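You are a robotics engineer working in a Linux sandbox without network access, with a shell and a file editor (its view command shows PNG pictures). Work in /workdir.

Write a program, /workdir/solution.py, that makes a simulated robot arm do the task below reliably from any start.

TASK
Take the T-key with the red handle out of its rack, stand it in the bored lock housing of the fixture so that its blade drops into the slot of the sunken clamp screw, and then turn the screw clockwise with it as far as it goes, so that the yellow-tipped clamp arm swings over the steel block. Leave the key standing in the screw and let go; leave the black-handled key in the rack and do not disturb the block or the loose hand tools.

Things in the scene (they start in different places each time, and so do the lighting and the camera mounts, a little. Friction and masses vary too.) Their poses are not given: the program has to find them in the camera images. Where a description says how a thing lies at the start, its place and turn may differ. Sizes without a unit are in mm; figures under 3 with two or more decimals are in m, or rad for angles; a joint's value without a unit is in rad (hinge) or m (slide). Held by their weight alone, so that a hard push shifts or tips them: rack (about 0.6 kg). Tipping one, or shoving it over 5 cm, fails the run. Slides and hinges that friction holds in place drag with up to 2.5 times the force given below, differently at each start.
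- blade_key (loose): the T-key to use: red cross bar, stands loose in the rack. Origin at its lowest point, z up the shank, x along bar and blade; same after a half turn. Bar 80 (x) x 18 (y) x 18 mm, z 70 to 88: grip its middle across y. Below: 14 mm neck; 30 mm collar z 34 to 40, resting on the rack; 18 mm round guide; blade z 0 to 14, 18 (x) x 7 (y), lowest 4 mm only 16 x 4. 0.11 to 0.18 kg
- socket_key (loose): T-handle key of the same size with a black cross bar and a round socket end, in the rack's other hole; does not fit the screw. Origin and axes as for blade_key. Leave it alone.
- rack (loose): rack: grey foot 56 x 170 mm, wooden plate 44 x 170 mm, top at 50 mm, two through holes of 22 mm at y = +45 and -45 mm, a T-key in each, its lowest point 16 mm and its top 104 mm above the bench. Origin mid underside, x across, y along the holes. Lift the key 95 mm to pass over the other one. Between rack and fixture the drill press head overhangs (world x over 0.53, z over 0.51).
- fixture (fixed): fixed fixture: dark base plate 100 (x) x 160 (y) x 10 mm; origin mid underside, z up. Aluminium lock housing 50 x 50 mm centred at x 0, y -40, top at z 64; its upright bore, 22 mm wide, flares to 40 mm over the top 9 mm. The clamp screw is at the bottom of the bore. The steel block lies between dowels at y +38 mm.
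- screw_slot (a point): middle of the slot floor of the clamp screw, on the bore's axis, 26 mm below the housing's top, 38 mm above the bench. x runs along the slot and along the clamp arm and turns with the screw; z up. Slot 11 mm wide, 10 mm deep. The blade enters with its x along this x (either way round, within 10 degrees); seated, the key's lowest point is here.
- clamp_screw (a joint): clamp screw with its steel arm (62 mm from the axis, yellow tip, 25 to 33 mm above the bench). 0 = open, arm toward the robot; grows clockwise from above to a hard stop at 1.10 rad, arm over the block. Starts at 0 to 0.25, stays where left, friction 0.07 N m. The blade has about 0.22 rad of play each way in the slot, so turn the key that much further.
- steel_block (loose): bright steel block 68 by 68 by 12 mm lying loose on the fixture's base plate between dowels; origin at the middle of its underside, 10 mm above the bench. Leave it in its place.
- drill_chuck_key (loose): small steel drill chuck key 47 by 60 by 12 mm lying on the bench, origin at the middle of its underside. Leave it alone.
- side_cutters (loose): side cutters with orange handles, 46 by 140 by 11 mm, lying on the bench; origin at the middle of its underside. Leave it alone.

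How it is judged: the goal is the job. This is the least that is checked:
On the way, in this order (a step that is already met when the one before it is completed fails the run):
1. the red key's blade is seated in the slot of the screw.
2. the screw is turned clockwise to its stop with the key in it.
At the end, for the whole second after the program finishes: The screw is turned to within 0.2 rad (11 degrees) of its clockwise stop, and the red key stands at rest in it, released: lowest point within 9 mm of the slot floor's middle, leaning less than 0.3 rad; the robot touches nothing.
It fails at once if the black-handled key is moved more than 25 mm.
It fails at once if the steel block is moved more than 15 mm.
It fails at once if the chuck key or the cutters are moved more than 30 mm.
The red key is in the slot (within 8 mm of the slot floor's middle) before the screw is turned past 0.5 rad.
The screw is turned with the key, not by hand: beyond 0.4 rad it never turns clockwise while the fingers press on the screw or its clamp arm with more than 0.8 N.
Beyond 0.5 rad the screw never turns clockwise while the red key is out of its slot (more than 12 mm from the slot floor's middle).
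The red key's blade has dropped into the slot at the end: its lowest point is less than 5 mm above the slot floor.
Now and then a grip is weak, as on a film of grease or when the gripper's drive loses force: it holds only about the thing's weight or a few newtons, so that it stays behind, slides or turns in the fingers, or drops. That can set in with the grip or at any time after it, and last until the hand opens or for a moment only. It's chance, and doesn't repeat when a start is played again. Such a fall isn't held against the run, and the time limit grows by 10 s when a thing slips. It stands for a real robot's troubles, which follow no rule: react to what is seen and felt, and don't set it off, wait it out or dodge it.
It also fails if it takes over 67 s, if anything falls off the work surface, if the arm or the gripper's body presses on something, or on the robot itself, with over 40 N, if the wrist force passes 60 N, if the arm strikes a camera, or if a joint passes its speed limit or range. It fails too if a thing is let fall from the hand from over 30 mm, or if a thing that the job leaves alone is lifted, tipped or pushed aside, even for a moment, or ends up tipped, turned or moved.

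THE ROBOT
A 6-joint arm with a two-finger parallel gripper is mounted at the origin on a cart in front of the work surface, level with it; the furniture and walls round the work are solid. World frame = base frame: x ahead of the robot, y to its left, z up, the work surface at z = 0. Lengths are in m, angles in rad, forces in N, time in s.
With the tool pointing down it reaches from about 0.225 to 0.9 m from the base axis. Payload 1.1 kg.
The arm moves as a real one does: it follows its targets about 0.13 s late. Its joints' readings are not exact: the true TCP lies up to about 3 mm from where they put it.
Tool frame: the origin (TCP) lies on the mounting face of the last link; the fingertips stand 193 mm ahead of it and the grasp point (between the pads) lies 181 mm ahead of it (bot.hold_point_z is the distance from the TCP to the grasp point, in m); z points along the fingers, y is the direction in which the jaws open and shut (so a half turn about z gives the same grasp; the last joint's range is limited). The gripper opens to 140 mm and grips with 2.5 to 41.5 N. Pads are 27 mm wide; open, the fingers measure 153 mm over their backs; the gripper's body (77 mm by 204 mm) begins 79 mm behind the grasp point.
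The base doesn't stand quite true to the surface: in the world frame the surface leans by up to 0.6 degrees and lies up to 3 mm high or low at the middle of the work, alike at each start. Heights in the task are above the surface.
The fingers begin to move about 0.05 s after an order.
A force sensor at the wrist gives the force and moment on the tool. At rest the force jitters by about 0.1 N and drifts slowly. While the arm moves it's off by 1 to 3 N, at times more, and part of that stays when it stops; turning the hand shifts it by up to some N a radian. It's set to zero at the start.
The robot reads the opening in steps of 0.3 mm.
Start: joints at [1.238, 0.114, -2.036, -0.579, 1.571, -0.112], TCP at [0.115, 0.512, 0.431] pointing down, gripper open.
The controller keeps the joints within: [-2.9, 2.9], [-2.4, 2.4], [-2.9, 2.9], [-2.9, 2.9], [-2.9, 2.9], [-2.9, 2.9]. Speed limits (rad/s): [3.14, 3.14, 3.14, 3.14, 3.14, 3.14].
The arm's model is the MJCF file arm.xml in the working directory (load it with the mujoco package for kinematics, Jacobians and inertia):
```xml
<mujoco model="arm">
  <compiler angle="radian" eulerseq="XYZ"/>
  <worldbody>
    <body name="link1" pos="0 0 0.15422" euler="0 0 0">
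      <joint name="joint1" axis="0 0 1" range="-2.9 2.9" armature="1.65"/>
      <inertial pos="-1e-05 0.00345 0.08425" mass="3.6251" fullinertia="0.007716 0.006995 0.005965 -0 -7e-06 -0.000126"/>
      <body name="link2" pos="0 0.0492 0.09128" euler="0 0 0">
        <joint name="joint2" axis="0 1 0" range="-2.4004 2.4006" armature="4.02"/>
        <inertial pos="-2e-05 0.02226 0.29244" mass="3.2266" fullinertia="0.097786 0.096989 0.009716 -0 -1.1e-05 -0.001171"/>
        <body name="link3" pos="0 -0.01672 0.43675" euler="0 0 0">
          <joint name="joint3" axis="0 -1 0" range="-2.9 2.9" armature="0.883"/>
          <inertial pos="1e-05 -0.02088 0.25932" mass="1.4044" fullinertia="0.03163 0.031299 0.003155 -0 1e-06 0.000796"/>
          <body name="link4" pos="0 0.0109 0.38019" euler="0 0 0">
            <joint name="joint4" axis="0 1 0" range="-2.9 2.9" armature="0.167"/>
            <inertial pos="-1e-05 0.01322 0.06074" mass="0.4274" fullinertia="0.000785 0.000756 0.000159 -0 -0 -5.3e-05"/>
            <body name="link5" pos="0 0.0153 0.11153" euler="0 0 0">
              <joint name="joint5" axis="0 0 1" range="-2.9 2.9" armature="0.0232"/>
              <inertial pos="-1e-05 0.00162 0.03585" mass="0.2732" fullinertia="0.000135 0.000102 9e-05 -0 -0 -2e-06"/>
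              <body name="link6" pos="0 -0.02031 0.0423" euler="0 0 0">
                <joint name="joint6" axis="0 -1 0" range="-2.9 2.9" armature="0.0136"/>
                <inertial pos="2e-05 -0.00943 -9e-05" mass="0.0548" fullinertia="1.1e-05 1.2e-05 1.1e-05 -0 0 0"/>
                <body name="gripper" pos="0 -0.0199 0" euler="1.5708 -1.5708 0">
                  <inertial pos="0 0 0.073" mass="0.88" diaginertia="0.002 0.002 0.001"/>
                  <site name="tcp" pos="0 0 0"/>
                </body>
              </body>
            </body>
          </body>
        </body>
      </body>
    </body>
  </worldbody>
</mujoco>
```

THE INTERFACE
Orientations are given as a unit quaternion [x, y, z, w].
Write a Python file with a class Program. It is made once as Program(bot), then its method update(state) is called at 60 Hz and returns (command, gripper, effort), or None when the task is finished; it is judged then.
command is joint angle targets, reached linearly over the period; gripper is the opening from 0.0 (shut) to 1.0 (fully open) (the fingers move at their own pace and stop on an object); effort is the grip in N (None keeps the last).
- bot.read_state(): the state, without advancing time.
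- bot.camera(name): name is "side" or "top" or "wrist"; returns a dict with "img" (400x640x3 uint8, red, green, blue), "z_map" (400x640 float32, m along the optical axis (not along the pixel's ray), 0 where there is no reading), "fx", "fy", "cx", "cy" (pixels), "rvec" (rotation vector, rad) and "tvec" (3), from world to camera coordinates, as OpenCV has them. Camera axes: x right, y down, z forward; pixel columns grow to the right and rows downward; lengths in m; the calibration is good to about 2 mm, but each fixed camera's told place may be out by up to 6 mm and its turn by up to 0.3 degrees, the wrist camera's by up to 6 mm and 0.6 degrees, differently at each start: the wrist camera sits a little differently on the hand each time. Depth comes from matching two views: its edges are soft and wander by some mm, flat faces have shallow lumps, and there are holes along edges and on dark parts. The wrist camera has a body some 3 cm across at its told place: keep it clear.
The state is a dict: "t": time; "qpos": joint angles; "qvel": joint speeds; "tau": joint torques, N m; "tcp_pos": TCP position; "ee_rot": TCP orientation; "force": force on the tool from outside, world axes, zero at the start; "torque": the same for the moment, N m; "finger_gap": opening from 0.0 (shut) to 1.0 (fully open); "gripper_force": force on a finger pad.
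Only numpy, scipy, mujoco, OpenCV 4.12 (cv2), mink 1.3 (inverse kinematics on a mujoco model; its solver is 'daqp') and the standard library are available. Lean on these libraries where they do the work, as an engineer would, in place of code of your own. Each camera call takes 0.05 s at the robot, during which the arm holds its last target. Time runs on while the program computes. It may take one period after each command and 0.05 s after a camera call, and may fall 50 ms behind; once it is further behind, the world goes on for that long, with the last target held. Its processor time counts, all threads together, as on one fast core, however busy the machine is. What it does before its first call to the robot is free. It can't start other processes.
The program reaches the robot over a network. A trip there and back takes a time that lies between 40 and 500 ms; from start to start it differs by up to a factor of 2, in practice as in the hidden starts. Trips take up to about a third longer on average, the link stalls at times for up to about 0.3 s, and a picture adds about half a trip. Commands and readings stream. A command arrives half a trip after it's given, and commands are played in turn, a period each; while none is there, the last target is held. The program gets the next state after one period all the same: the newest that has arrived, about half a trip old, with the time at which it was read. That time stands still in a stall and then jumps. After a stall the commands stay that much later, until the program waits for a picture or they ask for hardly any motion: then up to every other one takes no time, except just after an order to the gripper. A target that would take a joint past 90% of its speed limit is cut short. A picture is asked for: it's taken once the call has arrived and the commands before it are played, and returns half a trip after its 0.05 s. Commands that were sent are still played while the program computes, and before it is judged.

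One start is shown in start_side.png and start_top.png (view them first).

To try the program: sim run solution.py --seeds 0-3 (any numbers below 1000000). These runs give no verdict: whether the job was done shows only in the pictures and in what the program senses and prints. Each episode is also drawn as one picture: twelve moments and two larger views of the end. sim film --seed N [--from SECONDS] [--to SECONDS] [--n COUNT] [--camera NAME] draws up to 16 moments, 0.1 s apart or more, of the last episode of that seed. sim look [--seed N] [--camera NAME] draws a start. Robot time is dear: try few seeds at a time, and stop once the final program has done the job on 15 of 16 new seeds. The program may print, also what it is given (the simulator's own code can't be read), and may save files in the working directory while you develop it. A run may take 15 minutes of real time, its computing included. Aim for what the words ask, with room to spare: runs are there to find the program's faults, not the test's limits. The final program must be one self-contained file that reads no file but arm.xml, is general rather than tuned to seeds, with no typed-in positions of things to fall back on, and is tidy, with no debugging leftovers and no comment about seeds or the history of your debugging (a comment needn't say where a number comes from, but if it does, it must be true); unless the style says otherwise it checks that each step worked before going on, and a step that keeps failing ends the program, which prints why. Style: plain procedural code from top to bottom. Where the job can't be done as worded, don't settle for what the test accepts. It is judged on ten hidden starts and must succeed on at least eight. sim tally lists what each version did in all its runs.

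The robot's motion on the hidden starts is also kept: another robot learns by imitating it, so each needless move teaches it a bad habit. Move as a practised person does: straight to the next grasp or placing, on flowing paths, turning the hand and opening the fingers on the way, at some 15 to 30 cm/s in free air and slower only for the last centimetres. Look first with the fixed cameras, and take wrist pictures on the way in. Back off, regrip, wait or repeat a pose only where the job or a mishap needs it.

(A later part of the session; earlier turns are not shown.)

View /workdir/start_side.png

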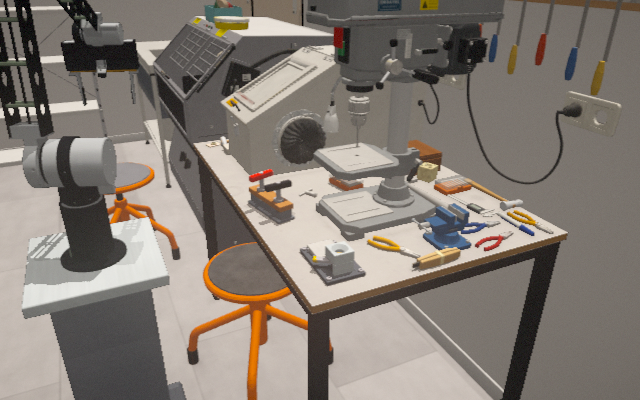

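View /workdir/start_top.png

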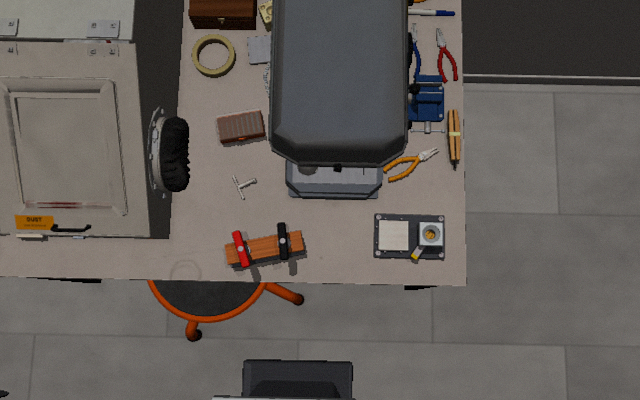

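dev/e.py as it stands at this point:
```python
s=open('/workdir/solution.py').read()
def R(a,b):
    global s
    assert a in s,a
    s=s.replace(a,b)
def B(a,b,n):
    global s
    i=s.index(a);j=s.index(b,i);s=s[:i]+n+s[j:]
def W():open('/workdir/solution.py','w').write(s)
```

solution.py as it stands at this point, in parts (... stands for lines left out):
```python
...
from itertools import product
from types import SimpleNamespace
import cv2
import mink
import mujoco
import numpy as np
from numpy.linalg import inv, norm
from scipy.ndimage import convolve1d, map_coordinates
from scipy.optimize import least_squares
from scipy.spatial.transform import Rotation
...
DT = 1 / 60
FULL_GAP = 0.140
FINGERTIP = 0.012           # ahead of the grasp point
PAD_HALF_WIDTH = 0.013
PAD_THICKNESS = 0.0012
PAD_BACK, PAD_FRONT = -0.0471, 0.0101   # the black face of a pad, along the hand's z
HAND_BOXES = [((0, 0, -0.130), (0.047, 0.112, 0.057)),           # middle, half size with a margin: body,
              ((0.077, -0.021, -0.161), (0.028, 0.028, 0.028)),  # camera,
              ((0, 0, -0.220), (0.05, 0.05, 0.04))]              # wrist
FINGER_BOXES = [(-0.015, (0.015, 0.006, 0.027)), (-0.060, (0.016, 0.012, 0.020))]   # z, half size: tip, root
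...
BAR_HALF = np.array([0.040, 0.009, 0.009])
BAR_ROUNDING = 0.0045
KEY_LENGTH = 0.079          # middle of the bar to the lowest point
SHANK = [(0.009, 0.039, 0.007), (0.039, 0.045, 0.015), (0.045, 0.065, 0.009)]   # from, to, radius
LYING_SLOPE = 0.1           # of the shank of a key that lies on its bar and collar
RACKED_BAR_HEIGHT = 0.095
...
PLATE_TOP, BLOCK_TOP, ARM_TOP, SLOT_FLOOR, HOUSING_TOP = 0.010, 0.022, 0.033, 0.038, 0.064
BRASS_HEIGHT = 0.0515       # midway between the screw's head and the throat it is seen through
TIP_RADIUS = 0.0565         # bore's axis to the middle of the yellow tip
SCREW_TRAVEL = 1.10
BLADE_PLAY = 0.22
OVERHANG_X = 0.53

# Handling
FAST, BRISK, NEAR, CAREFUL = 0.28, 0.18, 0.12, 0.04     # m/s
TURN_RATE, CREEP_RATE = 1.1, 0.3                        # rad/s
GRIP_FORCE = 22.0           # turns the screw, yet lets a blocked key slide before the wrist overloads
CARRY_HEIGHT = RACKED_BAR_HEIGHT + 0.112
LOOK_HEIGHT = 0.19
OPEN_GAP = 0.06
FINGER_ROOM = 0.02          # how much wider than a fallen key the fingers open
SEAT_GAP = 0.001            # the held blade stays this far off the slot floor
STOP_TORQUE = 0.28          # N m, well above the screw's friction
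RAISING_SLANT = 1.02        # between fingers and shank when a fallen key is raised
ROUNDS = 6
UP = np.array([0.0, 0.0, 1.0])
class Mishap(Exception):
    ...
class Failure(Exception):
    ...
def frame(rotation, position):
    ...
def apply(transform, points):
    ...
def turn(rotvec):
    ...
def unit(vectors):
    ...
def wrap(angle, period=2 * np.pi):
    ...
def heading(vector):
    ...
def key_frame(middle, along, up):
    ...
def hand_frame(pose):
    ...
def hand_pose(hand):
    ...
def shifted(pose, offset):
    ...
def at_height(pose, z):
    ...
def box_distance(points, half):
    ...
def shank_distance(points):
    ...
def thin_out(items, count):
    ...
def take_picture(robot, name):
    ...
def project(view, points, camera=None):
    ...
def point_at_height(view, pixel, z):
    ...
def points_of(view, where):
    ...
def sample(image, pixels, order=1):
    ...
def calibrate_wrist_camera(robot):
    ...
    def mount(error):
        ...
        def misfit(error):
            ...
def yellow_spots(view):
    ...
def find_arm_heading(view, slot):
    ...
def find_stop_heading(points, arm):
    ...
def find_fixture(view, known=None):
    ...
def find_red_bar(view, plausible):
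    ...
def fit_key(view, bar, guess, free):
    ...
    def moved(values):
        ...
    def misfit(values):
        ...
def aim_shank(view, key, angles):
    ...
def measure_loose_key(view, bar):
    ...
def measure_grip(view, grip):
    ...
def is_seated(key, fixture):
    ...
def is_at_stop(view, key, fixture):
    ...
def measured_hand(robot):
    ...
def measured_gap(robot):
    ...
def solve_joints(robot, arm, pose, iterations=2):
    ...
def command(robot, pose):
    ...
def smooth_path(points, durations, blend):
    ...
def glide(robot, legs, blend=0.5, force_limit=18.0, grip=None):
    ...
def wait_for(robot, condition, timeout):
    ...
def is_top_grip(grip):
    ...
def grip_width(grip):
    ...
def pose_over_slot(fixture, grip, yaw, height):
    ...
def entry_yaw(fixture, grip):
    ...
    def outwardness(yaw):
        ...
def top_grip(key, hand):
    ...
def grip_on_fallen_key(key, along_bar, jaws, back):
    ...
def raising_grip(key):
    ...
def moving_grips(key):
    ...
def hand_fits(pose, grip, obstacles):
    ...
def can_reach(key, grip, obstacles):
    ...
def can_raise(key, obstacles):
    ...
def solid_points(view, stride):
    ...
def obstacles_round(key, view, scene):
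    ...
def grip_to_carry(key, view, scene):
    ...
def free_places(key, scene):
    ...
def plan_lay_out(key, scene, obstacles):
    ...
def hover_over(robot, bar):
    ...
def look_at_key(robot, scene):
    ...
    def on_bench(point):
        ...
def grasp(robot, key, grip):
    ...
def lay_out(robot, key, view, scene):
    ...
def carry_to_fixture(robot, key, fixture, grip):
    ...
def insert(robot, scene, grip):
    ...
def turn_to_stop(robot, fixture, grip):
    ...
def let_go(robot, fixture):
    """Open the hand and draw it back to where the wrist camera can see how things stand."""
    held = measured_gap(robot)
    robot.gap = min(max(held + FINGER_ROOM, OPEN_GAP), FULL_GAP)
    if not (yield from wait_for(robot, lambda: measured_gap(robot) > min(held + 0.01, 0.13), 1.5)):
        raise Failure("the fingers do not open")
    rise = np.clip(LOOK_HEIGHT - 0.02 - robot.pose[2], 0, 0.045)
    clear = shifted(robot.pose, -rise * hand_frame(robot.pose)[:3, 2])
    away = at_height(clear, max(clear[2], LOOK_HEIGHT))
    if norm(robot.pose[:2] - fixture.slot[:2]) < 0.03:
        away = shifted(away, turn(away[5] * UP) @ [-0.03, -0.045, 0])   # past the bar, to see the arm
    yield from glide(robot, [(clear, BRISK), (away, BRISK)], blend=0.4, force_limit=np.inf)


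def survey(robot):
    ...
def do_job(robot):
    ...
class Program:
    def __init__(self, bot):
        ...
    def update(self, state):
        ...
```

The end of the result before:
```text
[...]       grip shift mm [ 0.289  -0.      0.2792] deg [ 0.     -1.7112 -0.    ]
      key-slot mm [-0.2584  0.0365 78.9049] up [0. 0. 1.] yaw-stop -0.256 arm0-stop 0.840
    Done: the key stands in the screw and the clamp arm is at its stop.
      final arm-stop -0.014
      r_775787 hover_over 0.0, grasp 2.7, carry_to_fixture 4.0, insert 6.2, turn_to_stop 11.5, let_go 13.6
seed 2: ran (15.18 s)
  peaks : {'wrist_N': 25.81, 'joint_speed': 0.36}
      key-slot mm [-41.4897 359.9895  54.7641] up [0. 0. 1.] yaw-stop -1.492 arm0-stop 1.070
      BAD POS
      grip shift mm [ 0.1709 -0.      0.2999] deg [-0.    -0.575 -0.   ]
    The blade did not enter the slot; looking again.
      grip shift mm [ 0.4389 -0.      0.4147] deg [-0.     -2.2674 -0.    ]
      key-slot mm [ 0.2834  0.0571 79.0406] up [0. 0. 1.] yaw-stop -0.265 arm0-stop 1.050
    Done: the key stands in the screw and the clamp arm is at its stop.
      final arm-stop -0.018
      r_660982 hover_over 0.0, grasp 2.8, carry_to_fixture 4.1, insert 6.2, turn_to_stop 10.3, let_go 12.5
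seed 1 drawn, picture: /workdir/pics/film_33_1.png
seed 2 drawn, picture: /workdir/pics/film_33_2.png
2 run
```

```bash
cd /workdir; cat > dev/ed.py <<'E'
from e import *
R('''    held = measured_gap(robot)
''','''    aloft = robot.pose[2] > LOOK_HEIGHT - 0.03
    if aloft and not (yield from wait_for(robot, lambda: robot.state["gripper_force"] < 1
                                          or measured_gap(robot) < 0.003, 1.0)):
        raise Failure("the key hangs in the fingers in a way that can't be made out")
    held = measured_gap(robot)
''')
R("GRIP_FORCE = 22.0           # turns the screw, yet lets a blocked key slide before the wrist overloads","GRIP_FORCE = 22.0           # N, ample to turn the screw")
W()
E
python dev/ed.py; sed -n '1,65p;345,800p' solution.py; sim run solution.py --seeds 100-107 | sed 's/(forces smoothed.*limit)//' | grep -v printed:
```

```text
"""Take the red T-key from its rack, seat it in the clamp screw and turn the screw to its stop.

The job (do_job, near the end) is a generator that yields one command per control period.
Frames are 4x4 matrices. The hand's frame is the tool frame moved to the grasp point; the key's
frame sits in the middle of its bar, x along the bar and z up the shank. A hand "pose" is the
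vector [x, y, z, tilt about x, tilt about y, yaw], which can be interpolated linearly.
"""
from itertools import product
from types import SimpleNamespace

import cv2
import mink
import mujoco
import numpy as np
from numpy.linalg import inv, norm
from scipy.ndimage import convolve1d, map_coordinates
from scipy.optimize import least_squares
from scipy.spatial.transform import Rotation

# Robot
DT = 1 / 60
FULL_GAP = 0.140
FINGERTIP = 0.012           # ahead of the grasp point
PAD_HALF_WIDTH = 0.013
PAD_THICKNESS = 0.0012
PAD_BACK, PAD_FRONT = -0.0471, 0.0101   # the black face of a pad, along the hand's z
HAND_BOXES = [((0, 0, -0.130), (0.047, 0.112, 0.057)),           # middle, half size with a margin: body,
              ((0.077, -0.021, -0.161), (0.028, 0.028, 0.028)),  # camera,
              ((0, 0, -0.220), (0.05, 0.05, 0.04))]              # wrist
FINGER_BOXES = [(-0.015, (0.015, 0.006, 0.027)), (-0.060, (0.016, 0.012, 0.020))]   # z, half size: tip, root

# Key
BAR_HALF = np.array([0.040, 0.009, 0.009])
BAR_ROUNDING = 0.0045
KEY_LENGTH = 0.079          # middle of the bar to the lowest point
SHANK = [(0.009, 0.039, 0.007), (0.039, 0.045, 0.015), (0.045, 0.065, 0.009)]   # from, to, radius
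LYING_SLOPE = 0.1           # of the shank of a key that lies on its bar and collar
RACKED_BAR_HEIGHT = 0.095

# Fixture (heights above the bench)
PLATE_TOP, BLOCK_TOP, ARM_TOP, SLOT_FLOOR, HOUSING_TOP = 0.010, 0.022, 0.033, 0.038, 0.064
BRASS_HEIGHT = 0.0515       # midway between the screw's head and the throat it is seen through
TIP_RADIUS = 0.0565         # bore's axis to the middle of the yellow tip
SCREW_TRAVEL = 1.10
BLADE_PLAY = 0.22
OVERHANG_X = 0.53

# Handling
FAST, BRISK, NEAR, CAREFUL = 0.28, 0.18, 0.12, 0.04     # m/s
TURN_RATE, CREEP_RATE = 1.1, 0.3                        # rad/s
GRIP_FORCE = 22.0           # N, ample to turn the screw
CARRY_HEIGHT = RACKED_BAR_HEIGHT + 0.112
LOOK_HEIGHT = 0.19
OPEN_GAP = 0.06
FINGER_ROOM = 0.02          # how much wider than a fallen key the fingers open
SEAT_GAP = 0.001            # the held blade stays this far off the slot floor
STOP_TORQUE = 0.28          # N m, well above the screw's friction
RAISING_SLANT = 1.02        # between fingers and shank when a fallen key is raised
ROUNDS = 6
UP = np.array([0.0, 0.0, 1.0])


class Mishap(Exception):
    """A step went wrong in a way that letting go and looking again can mend."""


    def moved(values):
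        change = np.zeros(6)
        change[free] = values
        return guess @ frame(turn(change[3:] / 30), change[:3] / 1000)

    def misfit(values):
        key = moved(values)
        pixels = project(view, apply(key, skin))
        hull = pixels[cv2.convexHull(pixels.astype(np.float32), returnPoints=False)[:, 0]]
        normals = unit((np.roll(hull, -1, axis=0) - hull)[:, ::-1] * [1, -1])
        outside = (outline @ normals.T - (hull * normals).sum(axis=1)).max(axis=1) + 0.5
        # An outline well inside the model is the edge of something in front of the bar.
        outside = np.where(outside > 0, outside, -np.sqrt(0.25 * np.log1p(4 * outside ** 2)))
        to_key = inv(key)
        return np.r_[outside, 1000 * (box_distance(apply(to_key, on_bar), core) - BAR_ROUNDING),
                     1000 * shank_distance(apply(to_key, on_shank))]

    return moved(least_squares(misfit, np.zeros(len(free)), loss="soft_l1", ftol=1e-3, max_nfev=30).x)


def aim_shank(view, key, angles):
    """Swing the key about its bar to where the depth shows a shank; also say how well it fits."""
    reach = np.linspace(0.016, 0.064, 13)
    keys = [key @ frame(turn([angle, 0, 0]), 0) for angle in angles]
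    axes = np.array([k[:3, 3] - reach[:, None] * k[:3, 2] for k in keys])
    behind = sample(view.depth, project(view, axes), 0) - (apply(inv(view.camera), axes)[..., 2] - 0.009)
    behind = np.nan_to_num(behind, nan=-1.0)
    scores = (np.maximum(1 - np.abs(behind) / 0.008, 0) - (behind > 0.010)
              - 2 * (axes[..., 2] < 0.003)).mean(axis=1)
    return keys[scores.argmax()], scores.max()


def measure_loose_key(view, bar):
    """The frame of a key that stands, leans or lies in the wrist camera's view."""
    key = fit_key(view, bar, key_frame(bar.middle, bar.along, UP), [0, 1, 2, 4, 5])
    swung, score = aim_shank(view, key, np.arange(-2.2, 2.2, 0.04))
    if key[2, 3] < RACKED_BAR_HEIGHT - 0.012 or (score > 0.5 and swung[2, 2] < 0.94):
        return fit_key(view, bar, swung, [0, 1, 2, 3, 4, 5])
    if abs(key[2, 0]) < 0.05:
        return frame(turn(heading(key[:3, 0]) * UP), key[:3, 3])
    return key


def measure_grip(view, grip):
    """Where the hand really holds the key, which may have slid or turned between the pads."""
    bar = find_red_bar(view, lambda p: norm(p - view.hand[:3, 3]) < 0.06)
    if bar is None:
        raise Mishap("the key is no longer in the hand")
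    key = view.hand @ inv(grip)
    if is_top_grip(grip):
        key = fit_key(view, bar, key, [0, 2, 4])
    else:
        key = fit_key(view, bar, key, [1, 2])
        key = fit_key(view, bar, aim_shank(view, key, np.arange(-0.6, 0.6, 0.02))[0], [1, 2, 3])
    return inv(key) @ view.hand


def is_seated(key, fixture):
    shank = key[:3, 3] - fixture.slot
    return abs(norm(shank) - KEY_LENGTH) < 0.0045 and unit(shank)[2] > np.cos(0.3)


def is_at_stop(view, key, fixture):
    """Judge by the yellow tip; if that is hidden, by how far the seated blade must have pushed it."""
    arm = find_arm_heading(view, fixture.slot)
    if arm is None:
        arm = heading(key[:3, 0]) + BLADE_PLAY
    return abs(wrap(arm - fixture.stop, np.pi)) < 0.1


# ---------------------------------------------------------------- moving

def measured_hand(robot):
    rotation = Rotation.from_quat(robot.state["ee_rot"]).as_matrix()
    return frame(rotation, robot.state["tcp_pos"] + robot.bot.hold_point_z * rotation[:, 2])


def measured_gap(robot):
    return robot.state["finger_gap"] * FULL_GAP


def solve_joints(robot, arm, pose, iterations=2):
    """Move the model `arm` to a nearby hand pose and return its joint angles."""
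    tcp = hand_frame(pose) @ frame(np.eye(3), -robot.bot.hold_point_z * UP)
    robot.tcp_task.set_target(mink.SE3.from_matrix(tcp))
    for _ in range(iterations):
        arm.integrate_inplace(mink.solve_ik(arm, [robot.tcp_task], 1.0, "daqp", 1e-6, limits=robot.limits), 1.0)
    return arm.q.copy()


def command(robot, pose):
    robot.step, robot.pose = pose - robot.pose, pose
    return solve_joints(robot, robot.arm, pose), robot.gap / FULL_GAP, GRIP_FORCE


def smooth_path(points, durations, blend):
    """Sample a polyline once a period, with its start, corners and end eased over `blend` seconds."""
    times = np.r_[0, np.cumsum(np.maximum(durations, DT))]
    half = round(blend / DT / 2)
    ticks = np.arange(1 - half, np.ceil(times[-1] / DT) + half) * DT
    line = np.column_stack([np.interp(ticks, times, column) for column in np.transpose(points)])
    window = np.hanning(2 * half + 1)
    return convolve1d(line, window / window.sum(), axis=0, mode="nearest")


def glide(robot, legs, blend=0.5, force_limit=18.0, grip=None):
    """Flow through (pose, speed) legs. Returns False if something was in the way.

    With `grip` given, it watches that the key stays between the fingers.
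    """
    poses = np.array([robot.pose] + [pose for pose, _ in legs])
    durations = [max(norm(step[:3]) / speed, norm(step[3:]) / TURN_RATE)
                 for step, (_, speed) in zip(np.diff(poses, axis=0), legs)]
    force_offset = robot.force
    for pose in smooth_path(poses, durations, blend):
        yield command(robot, pose)
        force_offset = force_offset + DT * (robot.force - force_offset)     # follows the sensor's drift
        if norm(robot.force - force_offset) > force_limit:
            for retreat in np.linspace(pose, hand_pose(measured_hand(robot)), 5)[1:]:
                yield command(robot, retreat)
            return False
        if grip is not None and measured_gap(robot) < grip_width(grip) - 0.006:
            for braking_step in np.linspace(robot.step, 0, 10):
                yield command(robot, robot.pose + braking_step)
            raise Mishap("the key slipped out of the fingers")
    return True


def wait_for(robot, condition, timeout):
    for _ in range(round(timeout / DT)):
        if condition():
            return True
        yield command(robot, robot.pose)
    return False


# ---------------------------------------------------------------- choosing a grip
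# A grip is the hand's frame in the key's frame. The top grip does the job; the others serve only to
# get a fallen key upright again.

def is_top_grip(grip):
    return abs(grip[1, 1]) > 0.99


def grip_width(grip):
    return 2 * BAR_HALF[np.abs(grip[:3, 1]).argmax()]


def pose_over_slot(fixture, grip, yaw, height):
    """The hand pose that has the key upright on the bore's axis, `height` above the slot floor."""
    return hand_pose(frame(turn(yaw * UP), fixture.slot + (KEY_LENGTH + height) * UP) @ grip)


def entry_yaw(fixture, grip):
    """Of the key's two ways into the slot, the one with the wrist camera facing away from the robot."""
    def outwardness(yaw):
        return np.cos(pose_over_slot(fixture, grip, yaw, 0)[5])
    return max((fixture.arm, fixture.arm + np.pi), key=outwardness)


def top_grip(key, hand):
    """Across the middle of the bar, the way round that the hand is nearer to."""
    side = 1 if key[:3, 0] @ hand[:3, 0] > 0 else -1
    return frame(np.diag([side, -side, -1]), -0.002 * UP)


def grip_on_fallen_key(key, along_bar, jaws, back):
    """A grip on the bar from world directions of jaws and hand, with the fingertips clear of the ground."""
    z = unit(jaws * (jaws @ back) - back)
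    x = np.cross(jaws, z)
    lowest_corner = FINGERTIP * abs(z[2]) + PAD_HALF_WIDTH * abs(x[2]) + 0.02 * abs(jaws[2])
    position = key[:3, 3] + along_bar * key[:3, 0] + (lowest_corner - BAR_HALF[1] + 0.001) * UP
    return inv(key) @ frame(np.column_stack([x, jaws, z]), position)


def raising_grip(key):
    """On the bar's ends at a slant, so that the hand can hold the key both lying and upright."""
    side = np.sign(key[2, 1])
    back = np.cos(RAISING_SLANT) * key[:3, 2] + np.sin(RAISING_SLANT) * side * key[:3, 1]
    return grip_on_fallen_key(key, 0.0, -side * key[:3, 0], back)


def moving_grips(key):
    """Grips from above, on the bar's ends or across one of its arms, the most upright first."""
    holds = [(0.0, key[:3, 0]), (0.025, key[:3, 2]), (-0.025, key[:3, 2])]
    return [grip_on_fallen_key(key, along_bar, side * jaws, turn(lean * jaws) @ UP)
            for lean, (along_bar, jaws), side in product((0, 0.3, -0.3, 0.6, -0.6), holds, (1, -1))
            if abs(jaws[2]) < 0.6]


def hand_fits(pose, grip, obstacles):
    """Whether the wrist can take this pose and the hand, opened for the grip, touches no obstacle."""
    hand, outward = hand_frame(pose), heading(pose)
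    lean_to_base = np.arctan2(hand[:2, 2] @ unit(pose[:2]), -hand[2, 2])
    if not -0.7 < lean_to_base < 0.45 or abs(pose[5] - outward) > 2.65 or norm(pose[3:5]) > 1.0:
        return False
    points = apply(inv(hand), obstacles)
    points = points[(np.abs(points[:, 0]) < 0.11) & (np.abs(points[:, 1]) < 0.12)]
    pad = (grip_width(grip) + FINGER_ROOM) / 2
    boxes = HAND_BOXES + [((0, side * (pad + half[1]), z), half) for side in (1, -1) for z, half in FINGER_BOXES]
    return not any((np.abs(points - middle) < half).all(axis=1).any() for middle, half in boxes)


def can_reach(key, grip, obstacles):
    """Whether the hand can come straight down to this grip."""
    pose = hand_pose(key @ grip)
    return all(hand_fits(p, grip, obstacles) for p in np.linspace(pose, at_height(pose, LOOK_HEIGHT), 6))


def can_raise(key, obstacles):
    return abs(key[2, 0]) < 0.35 and can_reach(key, raising_grip(key), obstacles)


def solid_points(view, stride):
    """World points without the false ones that are smeared across steps in depth."""
    step = cv2.morphologyEx(np.nan_to_num(view.depth), cv2.MORPH_GRADIENT, np.ones((3, 3), np.uint8))
    keep = np.zeros(step.shape, bool)
    keep[::stride, ::stride] = True
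    return points_of(view, keep & (step < 0.025 * view.depth))


def obstacles_round(key, view, scene):
    """What the top camera saw at the start and what the wrist camera sees now, less the red key."""
    near = solid_points(view, 6)
    local = apply(inv(key), near)
    blade = box_distance(local + (KEY_LENGTH - 0.007) * UP, [0.009, 0.004, 0.007])
    off_key = np.min([box_distance(local, BAR_HALF), shank_distance(local), blade], axis=0) > 0.009
    near = near[off_key & (near[:, 2] > 0.007) & (near[:, 2] < view.hand[2, 3] - 0.04)]
    far = solid_points(scene.top, 2) + scene.top_error
    racked = (norm(far - scene.rack, axis=1) < 0.055) & (far[:, 2] > 0.058)
    far = far[~racked & (far[:, 2] > 0.03) & (far[:, 0] < OVERHANG_X + 0.2) & (far[:, 2] < 0.5)]
    return np.vstack([near, far])


def grip_to_carry(key, view, scene):
    """A grip that can bring the key upright into the bore, or None if it must be laid out first."""
    grip = top_grip(key, view.hand)
    if key[2, 2] > 0.95:
        return grip
    obstacles = obstacles_round(key, view, scene)
    if key[2, 2] > 0.75 and can_reach(key, grip, obstacles):
        return grip
    return raising_grip(key) if can_raise(key, obstacles) else None


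def free_places(key, scene):
    """Frames for the key lying on bare bench, the same side up as now, the nearest first."""
    height = cv2.medianBlur(np.nan_to_num(scene.top.xyz[..., 2], nan=1.0), 5)
    bare = np.abs(height - np.median(height[np.abs(height) < 0.015])) < 0.006
    bare = cv2.erode(bare.astype(np.uint8), cv2.getStructuringElement(cv2.MORPH_ELLIPSE, (15, 15)))
    spine = np.vstack([np.linspace([-0.035, 0, 0], [0.035, 0, 0], 5), np.linspace(0, -0.07 * UP, 4)])
    middles = [np.array([x, y, BAR_HALF[1]]) for x in np.arange(OVERHANG_X - 0.14, OVERHANG_X - 0.04, 0.01)
               for y in np.arange(scene.fixture.slot[1], scene.rack[1] + 0.25, 0.015)]
    for middle in sorted(middles, key=lambda middle: norm(middle - key[:3, 3])):
        for sideways in (-2.2, 2.2, -1.9, 1.9):
            up_shank = turn((heading(middle) + sideways) * UP)[:, 0] - LYING_SLOPE * UP
            place = key_frame(middle, np.sign(key[2, 1]) * np.cross(UP, up_shank), up_shank)
            if sample(bare, project(scene.top, apply(place, spine) - scene.top_error), 0).all():
                yield place


def plan_lay_out(key, scene, obstacles):
    """A grip and a place to lay the fallen key from which it can be raised."""
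    grips = [grip for grip in moving_grips(key) if can_reach(key, grip, obstacles)]
    if not grips:
        raise Failure("the key has fallen where the hand can't get at it")
    for place in free_places(key, scene):
        for grip in grips if can_raise(place, obstacles) else []:
            across = np.linspace(hand_pose(key @ grip), hand_pose(place @ grip), 10)
            if can_reach(place, grip, obstacles) and all(
                    hand_fits(at_height(pose, LOOK_HEIGHT), grip, obstacles) for pose in across):
                return grip, place
    raise Failure("there is no room on the bench to raise the fallen key")


# ---------------------------------------------------------------- the steps

def hover_over(robot, bar):
    """Go to where the wrist camera has the bar in full view, just short of grasping it."""
    outward = heading(bar.middle)
    standing = bar.middle[2] > HOUSING_TOP
    yaw = outward + (wrap(heading(bar.along) - outward, np.pi) if standing else 0)
    pose = np.r_[min(bar.middle[0], OVERHANG_X), bar.middle[1],
                 max(bar.middle[2], RACKED_BAR_HEIGHT) + 0.06, 0, 0, yaw]
    robot.gap = OPEN_GAP if standing else FULL_GAP
    if not (yield from glide(robot, [(pose, FAST)])):
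        raise Failure("the hand met something on its way to the key")


def look_at_key(robot, scene):
    """Measure the loose key with the wrist camera, going over to it if it is not under the hand."""
    def on_bench(point):
        return (-0.02 < point[2] < 0.16 and point[0] < OVERHANG_X + 0.15
                and norm(point - (scene.rack + scene.fixture.slot) / 2) < 0.4)

    for _ in range(3):
        view = take_picture(robot, "wrist")
        bar = find_red_bar(view, on_bench)
        if bar is not None:
            reach = 0.07 if bar.middle[2] > HOUSING_TOP else 0.015
            aim = np.minimum(bar.middle[:2], [OVERHANG_X, np.inf])
            if norm(aim - robot.pose[:2]) < reach and norm(robot.pose[3:5]) < 0.3:
                return view, measure_loose_key(view, bar)
        for name in ("top", "side"):
            bar = bar or find_red_bar(take_picture(robot, name), on_bench)
        if bar is None:
            yield from glide(robot, [(shifted(robot.pose, [-0.08, 0, 0]), FAST)])
        else:
            yield from hover_over(robot, bar)
    raise Failure("the red key can't be found")


def grasp(robot, key, grip):
    pose = hand_pose(key @ grip)
    back = -hand_frame(pose)[:3, 2]
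    if is_top_grip(grip):
        legs = [(shifted(pose, 0.025 * back), BRISK), (pose, NEAR)]
    else:
        robot.gap = grip_width(grip) + FINGER_ROOM
        legs = [(at_height(pose, LOOK_HEIGHT), FAST), (shifted(pose, 0.025 * UP), BRISK), (pose, CAREFUL)]
    if not (yield from glide(robot, legs, blend=0.35, force_limit=14)):
        raise Mishap("the fingers met something on their way round the key")
    robot.gap = 0.0
    firm = yield from wait_for(robot, lambda: robot.state["gripper_force"] > 0.7 * GRIP_FORCE
                               and abs(measured_gap(robot) - grip_width(grip)) < 0.003, 1.2)
    if not firm:
        raise Mishap("the fingers got no firm hold of the key")


def lay_out(robot, key, view, scene):
    """Take an awkwardly fallen key from above and lay it where it can be raised."""
    grip, place = plan_lay_out(key, scene, obstacles_round(key, view, scene))
    yield from grasp(robot, key, grip)
    down = shifted(hand_pose(place @ grip), 0.004 * UP)
    lifted = at_height(robot.pose, LOOK_HEIGHT)
    drawn_back = np.r_[min(lifted[0], OVERHANG_X - KEY_LENGTH / 2), lifted[1:]]
    legs = [(lifted, BRISK), (drawn_back, BRISK), (at_height(down, LOOK_HEIGHT), FAST),
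            (shifted(down, 0.02 * UP), BRISK), (down, CAREFUL)]
    arrived = yield from glide(robot, legs, grip=grip)
    if not arrived and robot.pose[2] > down[2] + 0.025:
        raise Failure("the fallen key met something as it was moved")


def carry_to_fixture(robot, key, fixture, grip):
    """Lift the key, pass in front of the drill press and come in with the bore in the camera's view."""
    look = pose_over_slot(fixture, grip, entry_yaw(fixture, grip), 0.065)
    if is_top_grip(grip):
        way_out, lane, stand_off = key[:3, 2], OVERHANG_X - BAR_HALF[0], [-0.045, 0.05, 0]
    else:
        way_out, lane, stand_off = UP, OVERHANG_X - KEY_LENGTH, [-0.13, 0, -0.015]
    look = shifted(look, turn(look[5] * UP) @ stand_off)
    free = shifted(robot.pose, 0.025 * way_out)
    lifted = at_height(free, CARRY_HEIGHT)
    legs = [(free, NEAR), (lifted, FAST * 0.8)]
    if norm(look[:2] - lifted[:2]) > 0.12:
        for share in (0.3, 0.7):
            passing = at_height(lifted + share * (look - lifted), CARRY_HEIGHT)
            passing[0] = min(passing[0], lane)
            legs.append((passing, FAST))
    if not (yield from glide(robot, legs + [(look, FAST)], grip=grip)):
        raise Failure("the key met something on its way to the fixture")


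def insert(robot, scene, grip):
    """Look at the bore and the held key, and lower the blade into the slot. Returns the grip as seen."""
    look = robot.pose
    for _ in range(3):
        view = take_picture(robot, "wrist")
        fixture = find_fixture(view, scene.fixture)
        scene.fixture = fixture or scene.fixture
        grip = measure_grip(view, grip)
        if fixture is None:
            print("The bore is not in view; looking again.")
            look = shifted(look, turn(look[5] * UP) @ [-0.02, 0.01, 0])
            legs = [(look, NEAR)]
        else:
            yaw = entry_yaw(fixture, grip)
            legs = [(pose_over_slot(fixture, grip, yaw, height), speed)
                    for height, speed in ((0.045, BRISK), (0.020, NEAR * 0.7), (SEAT_GAP, CAREFUL))]
            if (yield from glide(robot, legs, blend=0.35, force_limit=12, grip=grip)):
                return grip
            print("The blade did not enter the slot; looking again.")
            legs = [(shifted(robot.pose, 0.035 * UP), NEAR), (look, BRISK)]
        yield from glide(robot, legs, force_limit=np.inf, grip=grip)
    raise Failure("the key could not be seated in the screw")


def turn_to_stop(robot, fixture, grip):
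    """Turn briskly to where the stop should be, then creep on until it is felt."""
    start = heading((hand_frame(robot.pose) @ inv(grip))[:3, 0])
    brisk = max(wrap(start - fixture.arm, np.pi) + wrap(fixture.arm - fixture.stop) + BLADE_PLAY, 0.0)
    creep = 0.45
    lean = robot.pose - pose_over_slot(fixture, grip, start, SEAT_GAP)
    torque_before = robot.torque
    angles = smooth_path([[0], [brisk], [brisk + creep]], [brisk / TURN_RATE, creep / CREEP_RATE], 0.35)
    for tick, angle in enumerate(angles[:, 0]):
        upright = pose_over_slot(fixture, grip, start - angle, SEAT_GAP)
        yield command(robot, upright + lean * max(1 - tick * DT / 0.4, 0))
        if robot.torque - torque_before > STOP_TORQUE * (1 if angle >= brisk else 1.6):
            return
        if abs(measured_gap(robot) - grip_width(grip)) > 0.004:
            raise Mishap("the key twisted in the fingers")
    raise Mishap("the screw's stop was not felt")


def let_go(robot, fixture):
    """Open the hand and draw it back to where the wrist camera can see how things stand."""
    aloft = robot.pose[2] > LOOK_HEIGHT - 0.03
    if aloft and not (yield from wait_for(robot, lambda: robot.state["gripper_force"] < 1
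                                          or measured_gap(robot) < 0.003, 1.0)):
        raise Failure("the key hangs in the fingers in a way that can't be made out")
    held = measured_gap(robot)
    robot.gap = min(max(held + FINGER_ROOM, OPEN_GAP), FULL_GAP)
    if not (yield from wait_for(robot, lambda: measured_gap(robot) > min(held + 0.01, 0.13), 1.5)):
        raise Failure("the fingers do not open")
    rise = np.clip(LOOK_HEIGHT - 0.02 - robot.pose[2], 0, 0.045)
    clear = shifted(robot.pose, -rise * hand_frame(robot.pose)[:3, 2])
    away = at_height(clear, max(clear[2], LOOK_HEIGHT))
    if norm(robot.pose[:2] - fixture.slot[:2]) < 0.03:
        away = shifted(away, turn(away[5] * UP) @ [-0.03, -0.045, 0])   # past the bar, to see the arm
    yield from glide(robot, [(clear, BRISK), (away, BRISK)], blend=0.4, force_limit=np.inf)


def survey(robot):
    """Find the red bar and the fixture with the top camera."""
    for _ in range(3):
        view = take_picture(robot, "top")
        bar = find_red_bar(view, lambda point: abs(point[2] - RACKED_BAR_HEIGHT) < 0.025)
        fixture = find_fixture(view)
        if bar is not None and fixture is not None:
            bar.middle = point_at_height(view, np.argwhere(bar.mask).mean(axis=0)[::-1], bar.middle[2])
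            return bar, SimpleNamespace(rack=bar.middle, fixture=fixture, top=view, top_error=None)
    raise Failure("the top camera does not show the red key and the fixture")


def do_job(robot):
    """Each round looks at the key and does what remains; without a mishap the second finds it done."""
    robot.arm.update(robot.state["qpos"])
    robot.pose = hand_pose(measured_hand(robot))
    bar, scene = survey(robot)
    calibrate_wrist_camera(robot)
    yield from hover_over(robot, bar)

    for rounds_left in range(ROUNDS, -1, -1):
        view, key = yield from look_at_key(robot, scene)
        if scene.top_error is None:
            scene.top_error, scene.rack = key[:3, 3] - scene.rack, key[:3, 3]
        seated = is_seated(key, scene.fixture)
        if seated and is_at_stop(view, key, scene.fixture):
            print("Done: the key stands in the screw and the clamp arm is at its stop.")
            return
        if rounds_left == 0:
            raise Failure(f"the job is still not done after {ROUNDS} tries")
        try:
            grip = grip_to_carry(key, view, scene)
seed 100: ran (12.84 s)
  peaks : {'wrist_N': 2.43, 'joint_speed': 0.35}
    Done: the key stands in the screw and the clamp arm is at its stop.
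seed 101: ran (16.27 s)
  peaks : {'wrist_N': 3.61, 'joint_speed': 0.35}
    Mishap: the key slipped out of the fingers.
    Done: the key stands in the screw and the clamp arm is at its stop.
seed 102: ran (12.87 s)
  peaks : {'wrist_N': 3.69, 'joint_speed': 0.35}
    Done: the key stands in the screw and the clamp arm is at its stop.
seed 103: ran (12.95 s)
  peaks : {'wrist_N': 7.42, 'joint_speed': 0.35}
    Done: the key stands in the screw and the clamp arm is at its stop.
seed 104: ran (13.0 s)
  peaks : {'wrist_N': 2.67, 'joint_speed': 0.35}
    Done: the key stands in the screw and the clamp arm is at its stop.
seed 105: ran (12.48 s)
  peaks : {'wrist_N': 2.84, 'joint_speed': 0.35}
    Done: the key stands in the screw and the clamp arm is at its stop.
seed 106: ran (13.29 s)
  peaks : {'wrist_N': 3.67, 'joint_speed': 0.35}
    Done: the key stands in the screw and the clamp arm is at its stop.
seed 107: ran (13.25 s)
  peaks : {'wrist_N': 3.54, 'joint_speed': 0.35}
    Done: the key stands in the screw and the clamp arm is at its stop.
seed 100 drawn, picture: /workdir/pics/film_41_100.png
seed 101 drawn, picture: /workdir/pics/film_41_101.png
seed 102 drawn, picture: /workdir/pics/film_41_102.png
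seed 103 drawn, picture: /workdir/pics/film_41_103.png
seed 104 drawn, picture: /workdir/pics/film_41_104.png
seed 105 drawn, picture: /workdir/pics/film_41_105.png
seed 106 drawn, picture: /workdir/pics/film_41_106.png
seed 107 drawn, picture: /workdir/pics/film_41_107.png
8 run
```

```bash
cd /workdir; sim run solution.py --seeds 108-115 | sed 's/(forces smoothed.*limit)//' | grep -v -e printed: -e drawn; sim tally | tail -8
python - <<'E'
import cv2,glob,numpy as np
I=[]
for s in range(100,116):
    im=cv2.imread(glob.glob(f'pics/film_*_{s}.png')[0])[675:]
    t=np.hstack([im[50:350,150:450],im[90:390,700:1120]]).copy();cv2.putText(t,str(s),(5,22),0,.7,(255,0,0),2);I.append(t)
I+=[I[0]*0]*2
cv2.imwrite('dev/t.png',cv2.resize(np.vstack([np.hstack(I[i:i+3]) for i in range(0,18,3)]),None,fx=.9,fy=.9,interpolation=cv2.INTER_AREA))
E
```

View /workdir/dev/t.png

```text
seed 108: ran (12.87 s)
  peaks : {'wrist_N': 4.33, 'joint_speed': 0.35}
    Done: the key stands in the screw and the clamp arm is at its stop.
seed 109: ran (13.02 s)
  peaks : {'wrist_N': 3.28, 'joint_speed': 0.35}
    Done: the key stands in the screw and the clamp arm is at its stop.
seed 110: ran (16.17 s)
  peaks : {'wrist_N': 4.54, 'joint_speed': 0.35}
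    Mishap: the key slipped out of the fingers.
    Done: the key stands in the screw and the clamp arm is at its stop.
seed 111: ran (13.09 s)
  peaks : {'wrist_N': 3.63, 'joint_speed': 0.35}
    Done: the key stands in the screw and the clamp arm is at its stop.
seed 112: ran (12.75 s)
  peaks : {'wrist_N': 2.54, 'joint_speed': 0.35}
    Done: the key stands in the screw and the clamp arm is at its stop.
seed 113: ran (15.54 s)
  peaks : {'wrist_N': 4.65, 'joint_speed': 0.35}
    Done: the key stands in the screw and the clamp arm is at its stop.
seed 114: ran (12.76 s)
  peaks : {'wrist_N': 4.98, 'joint_speed': 0.35}
    Done: the key stands in the screw and the clamp arm is at its stop.
seed 115: ran (12.56 s)
  peaks : {'wrist_N': 2.33, 'joint_speed': 0.35}
    Done: the key stands in the screw and the clamp arm is at its stop.
8 run
version 2, dev/survey.py: 3 runs, on seeds 0-1,5; peak wrist force 2 N, highest fall 0 mm, largest shift of a thing to be left alone 0 mm
version 3, dev/run.py: 2 runs, on seeds 0-1; peak wrist force 4 N, highest fall 0 mm, largest shift of a thing to be left alone 2 mm
version 4, dev/run.py: 8 runs, on seeds 2-9; peak wrist force 5 N, highest fall 0 mm, largest shift of a thing to be left alone 1 mm
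version 5, dev/run.py: 4 runs, on seeds 10-13; peak wrist force 41 N, highest fall 109 mm, largest shift of a thing to be left alone 21 mm
version 6, dev/run.py: 4 runs, on seeds 11-14; peak wrist force 7 N, highest fall 109 mm, largest shift of a thing to be left alone 3 mm
version 7, dev/run.py: 2 runs, on seeds 15-16; peak wrist force 4 N, highest fall 0 mm, largest shift of a thing to be left alone 1 mm
version 8, dev/run.py: 2 runs, on seeds 1-2; peak wrist force 26 N, highest fall 0 mm, largest shift of a thing to be left alone 1 mm
version 9, solution.py as it stands: 16 runs, on seeds 100-115; peak wrist force 7 N, highest fall 0 mm, largest shift of a thing to be left alone 3 mm
```

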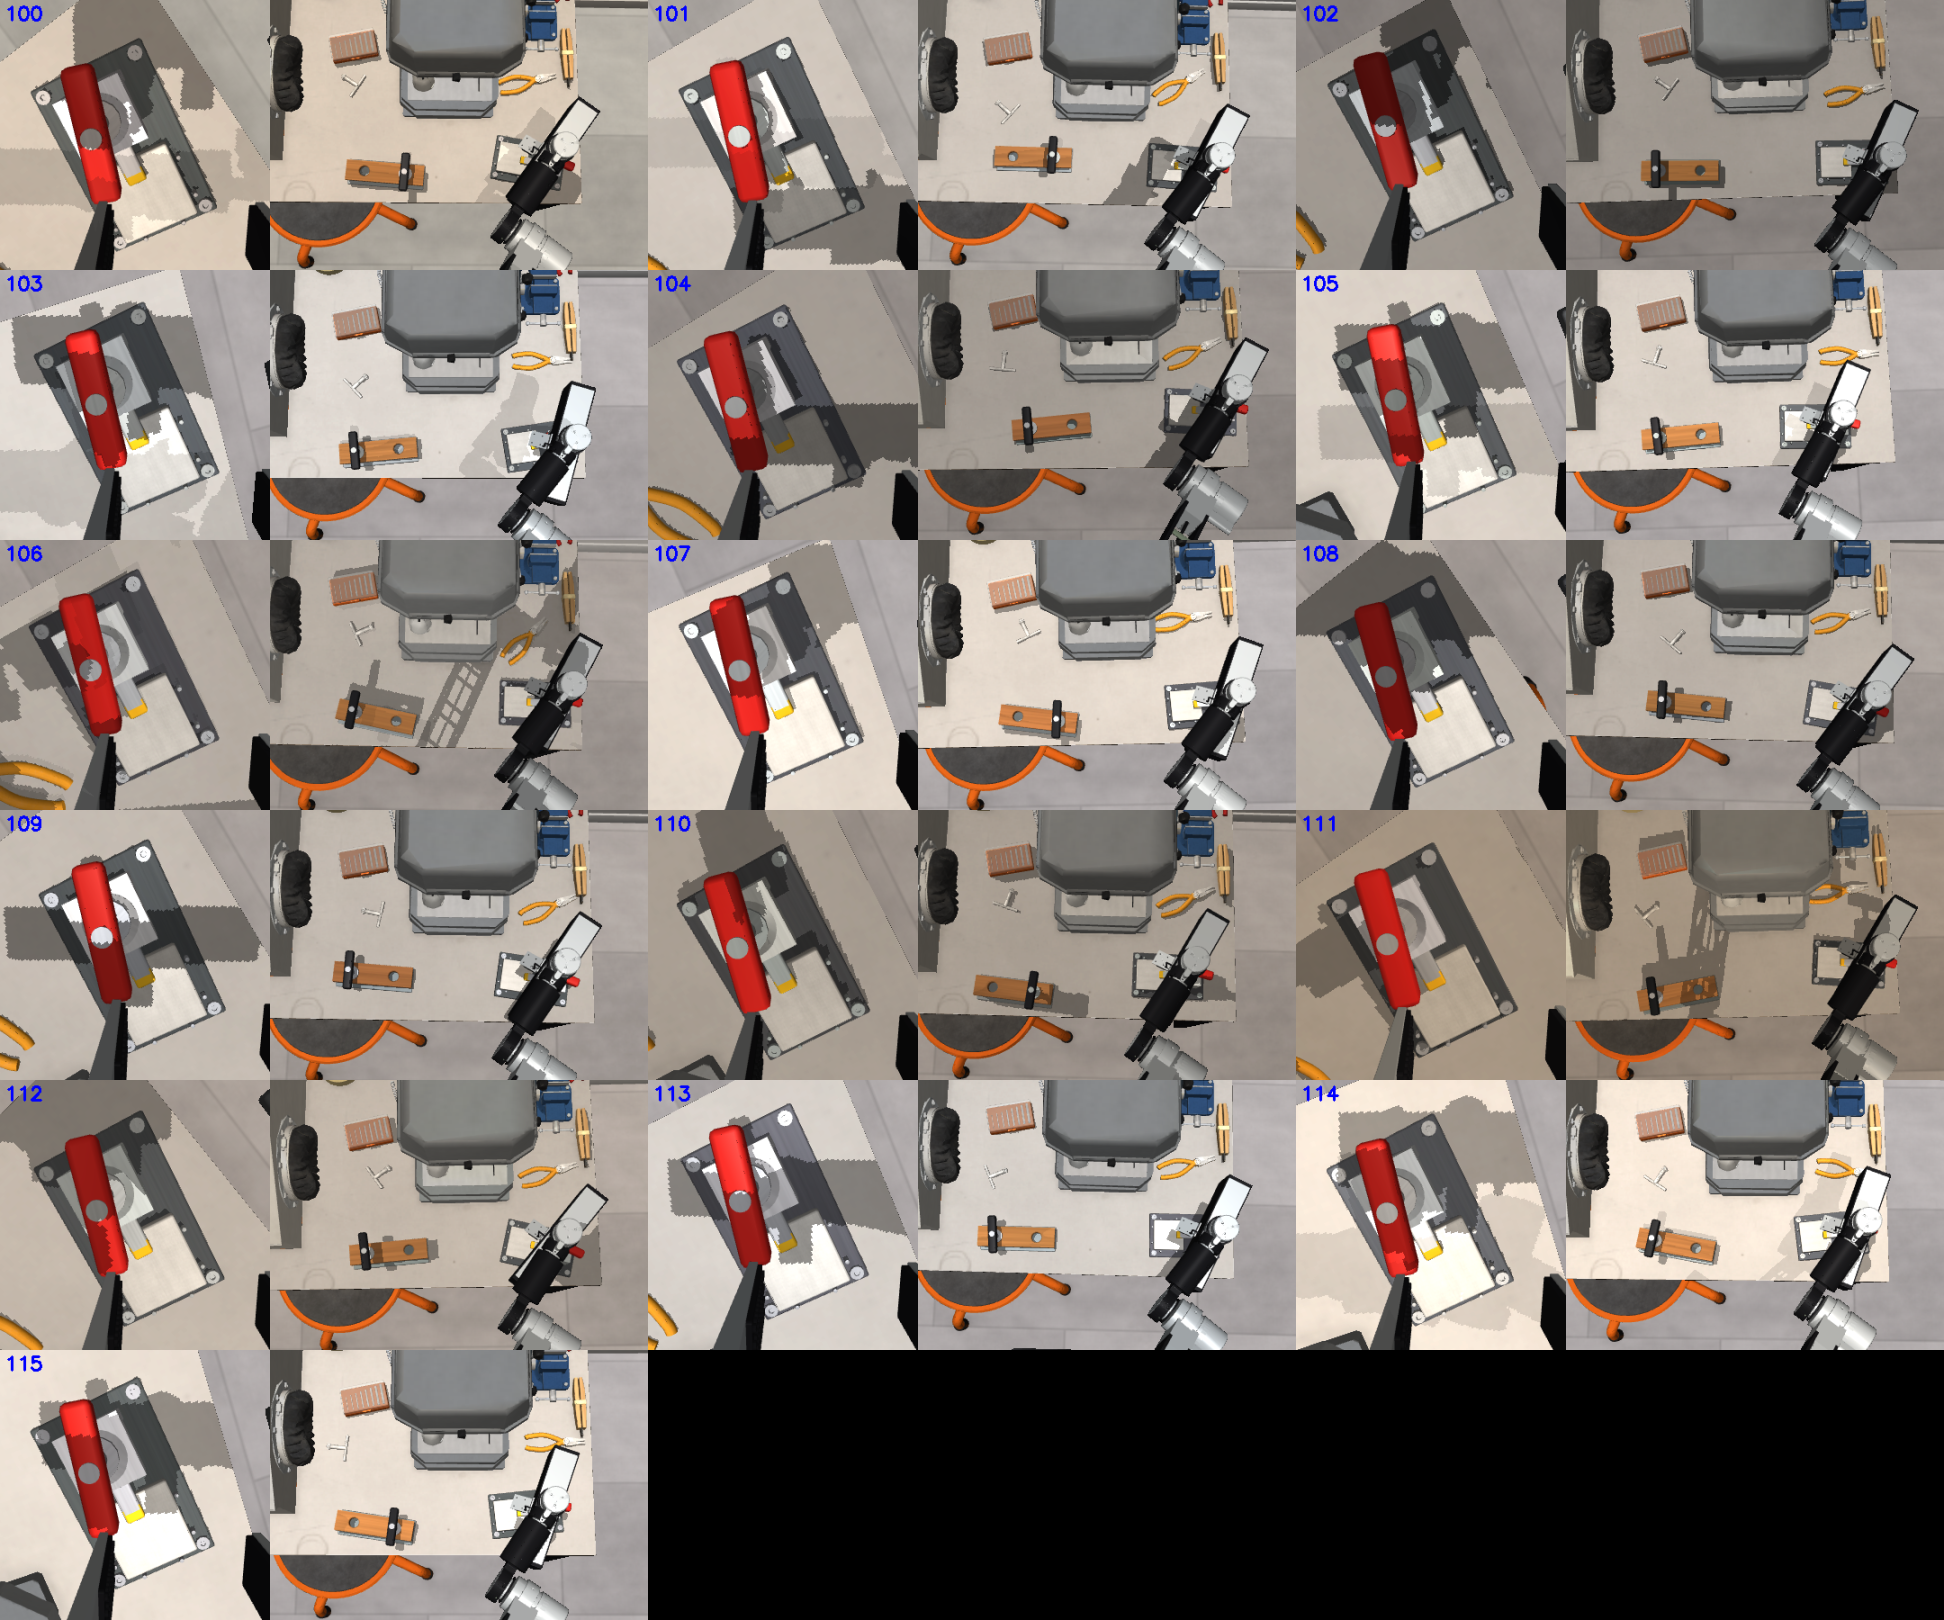

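```bash
cd /workdir; a=$(sim film --seed 113 --from 0.5 --to 15 --n 16 --camera wrist | awk '{print $2}'); b=$(sim film --seed 101 --from 4.2 --to 6.6 --n 4 --camera wrist| awk '{print $2}'); c=$(sim film --seed 110 --from 4.2 --to 6.6 --n 4 --camera wrist| awk '{print $2}')
python -c "
import cv2,numpy as np
I=[cv2.imread(p) for p in '$a $b $c'.split()]
I=[cv2.resize(i,(w,i.shape[0]*w//i.shape[1])) for i,w in zip(I,(1400,700,700))]
cv2.imwrite('dev/t.png',np.vstack([I[0],np.hstack(I[1:])]))"; grep -n -i -e seed -e pickle -e 'open(' solution.py; grep -n 'print(' solution.py
```

View /workdir/dev/t.png

```text
718:            print("The bore is not in view; looking again.")
727:            print("The blade did not enter the slot; looking again.")
795:            print("Done: the key stands in the screw and the clamp arm is at its stop.")
811:            print(f"Mishap: {mishap}.")
833:            print(f"Giving up: {failure}")
```

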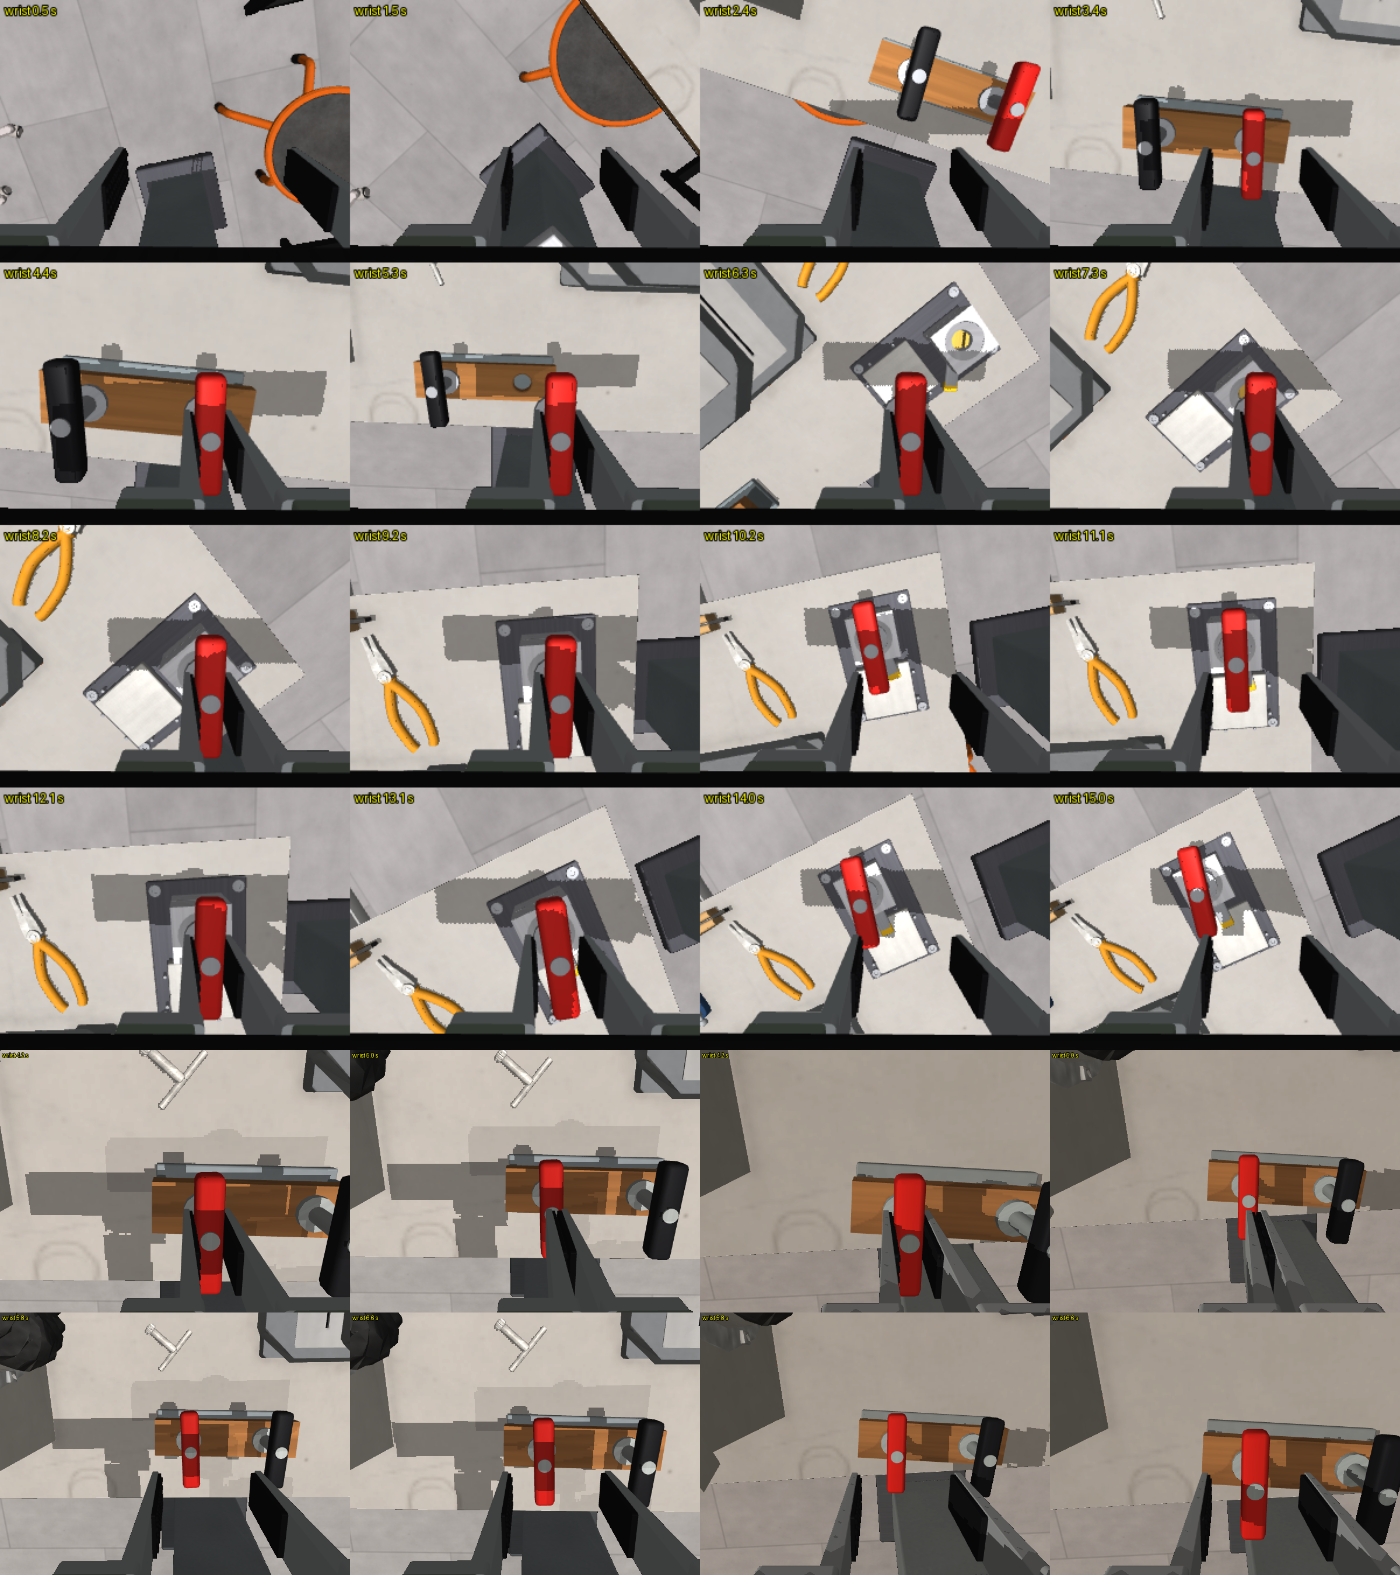

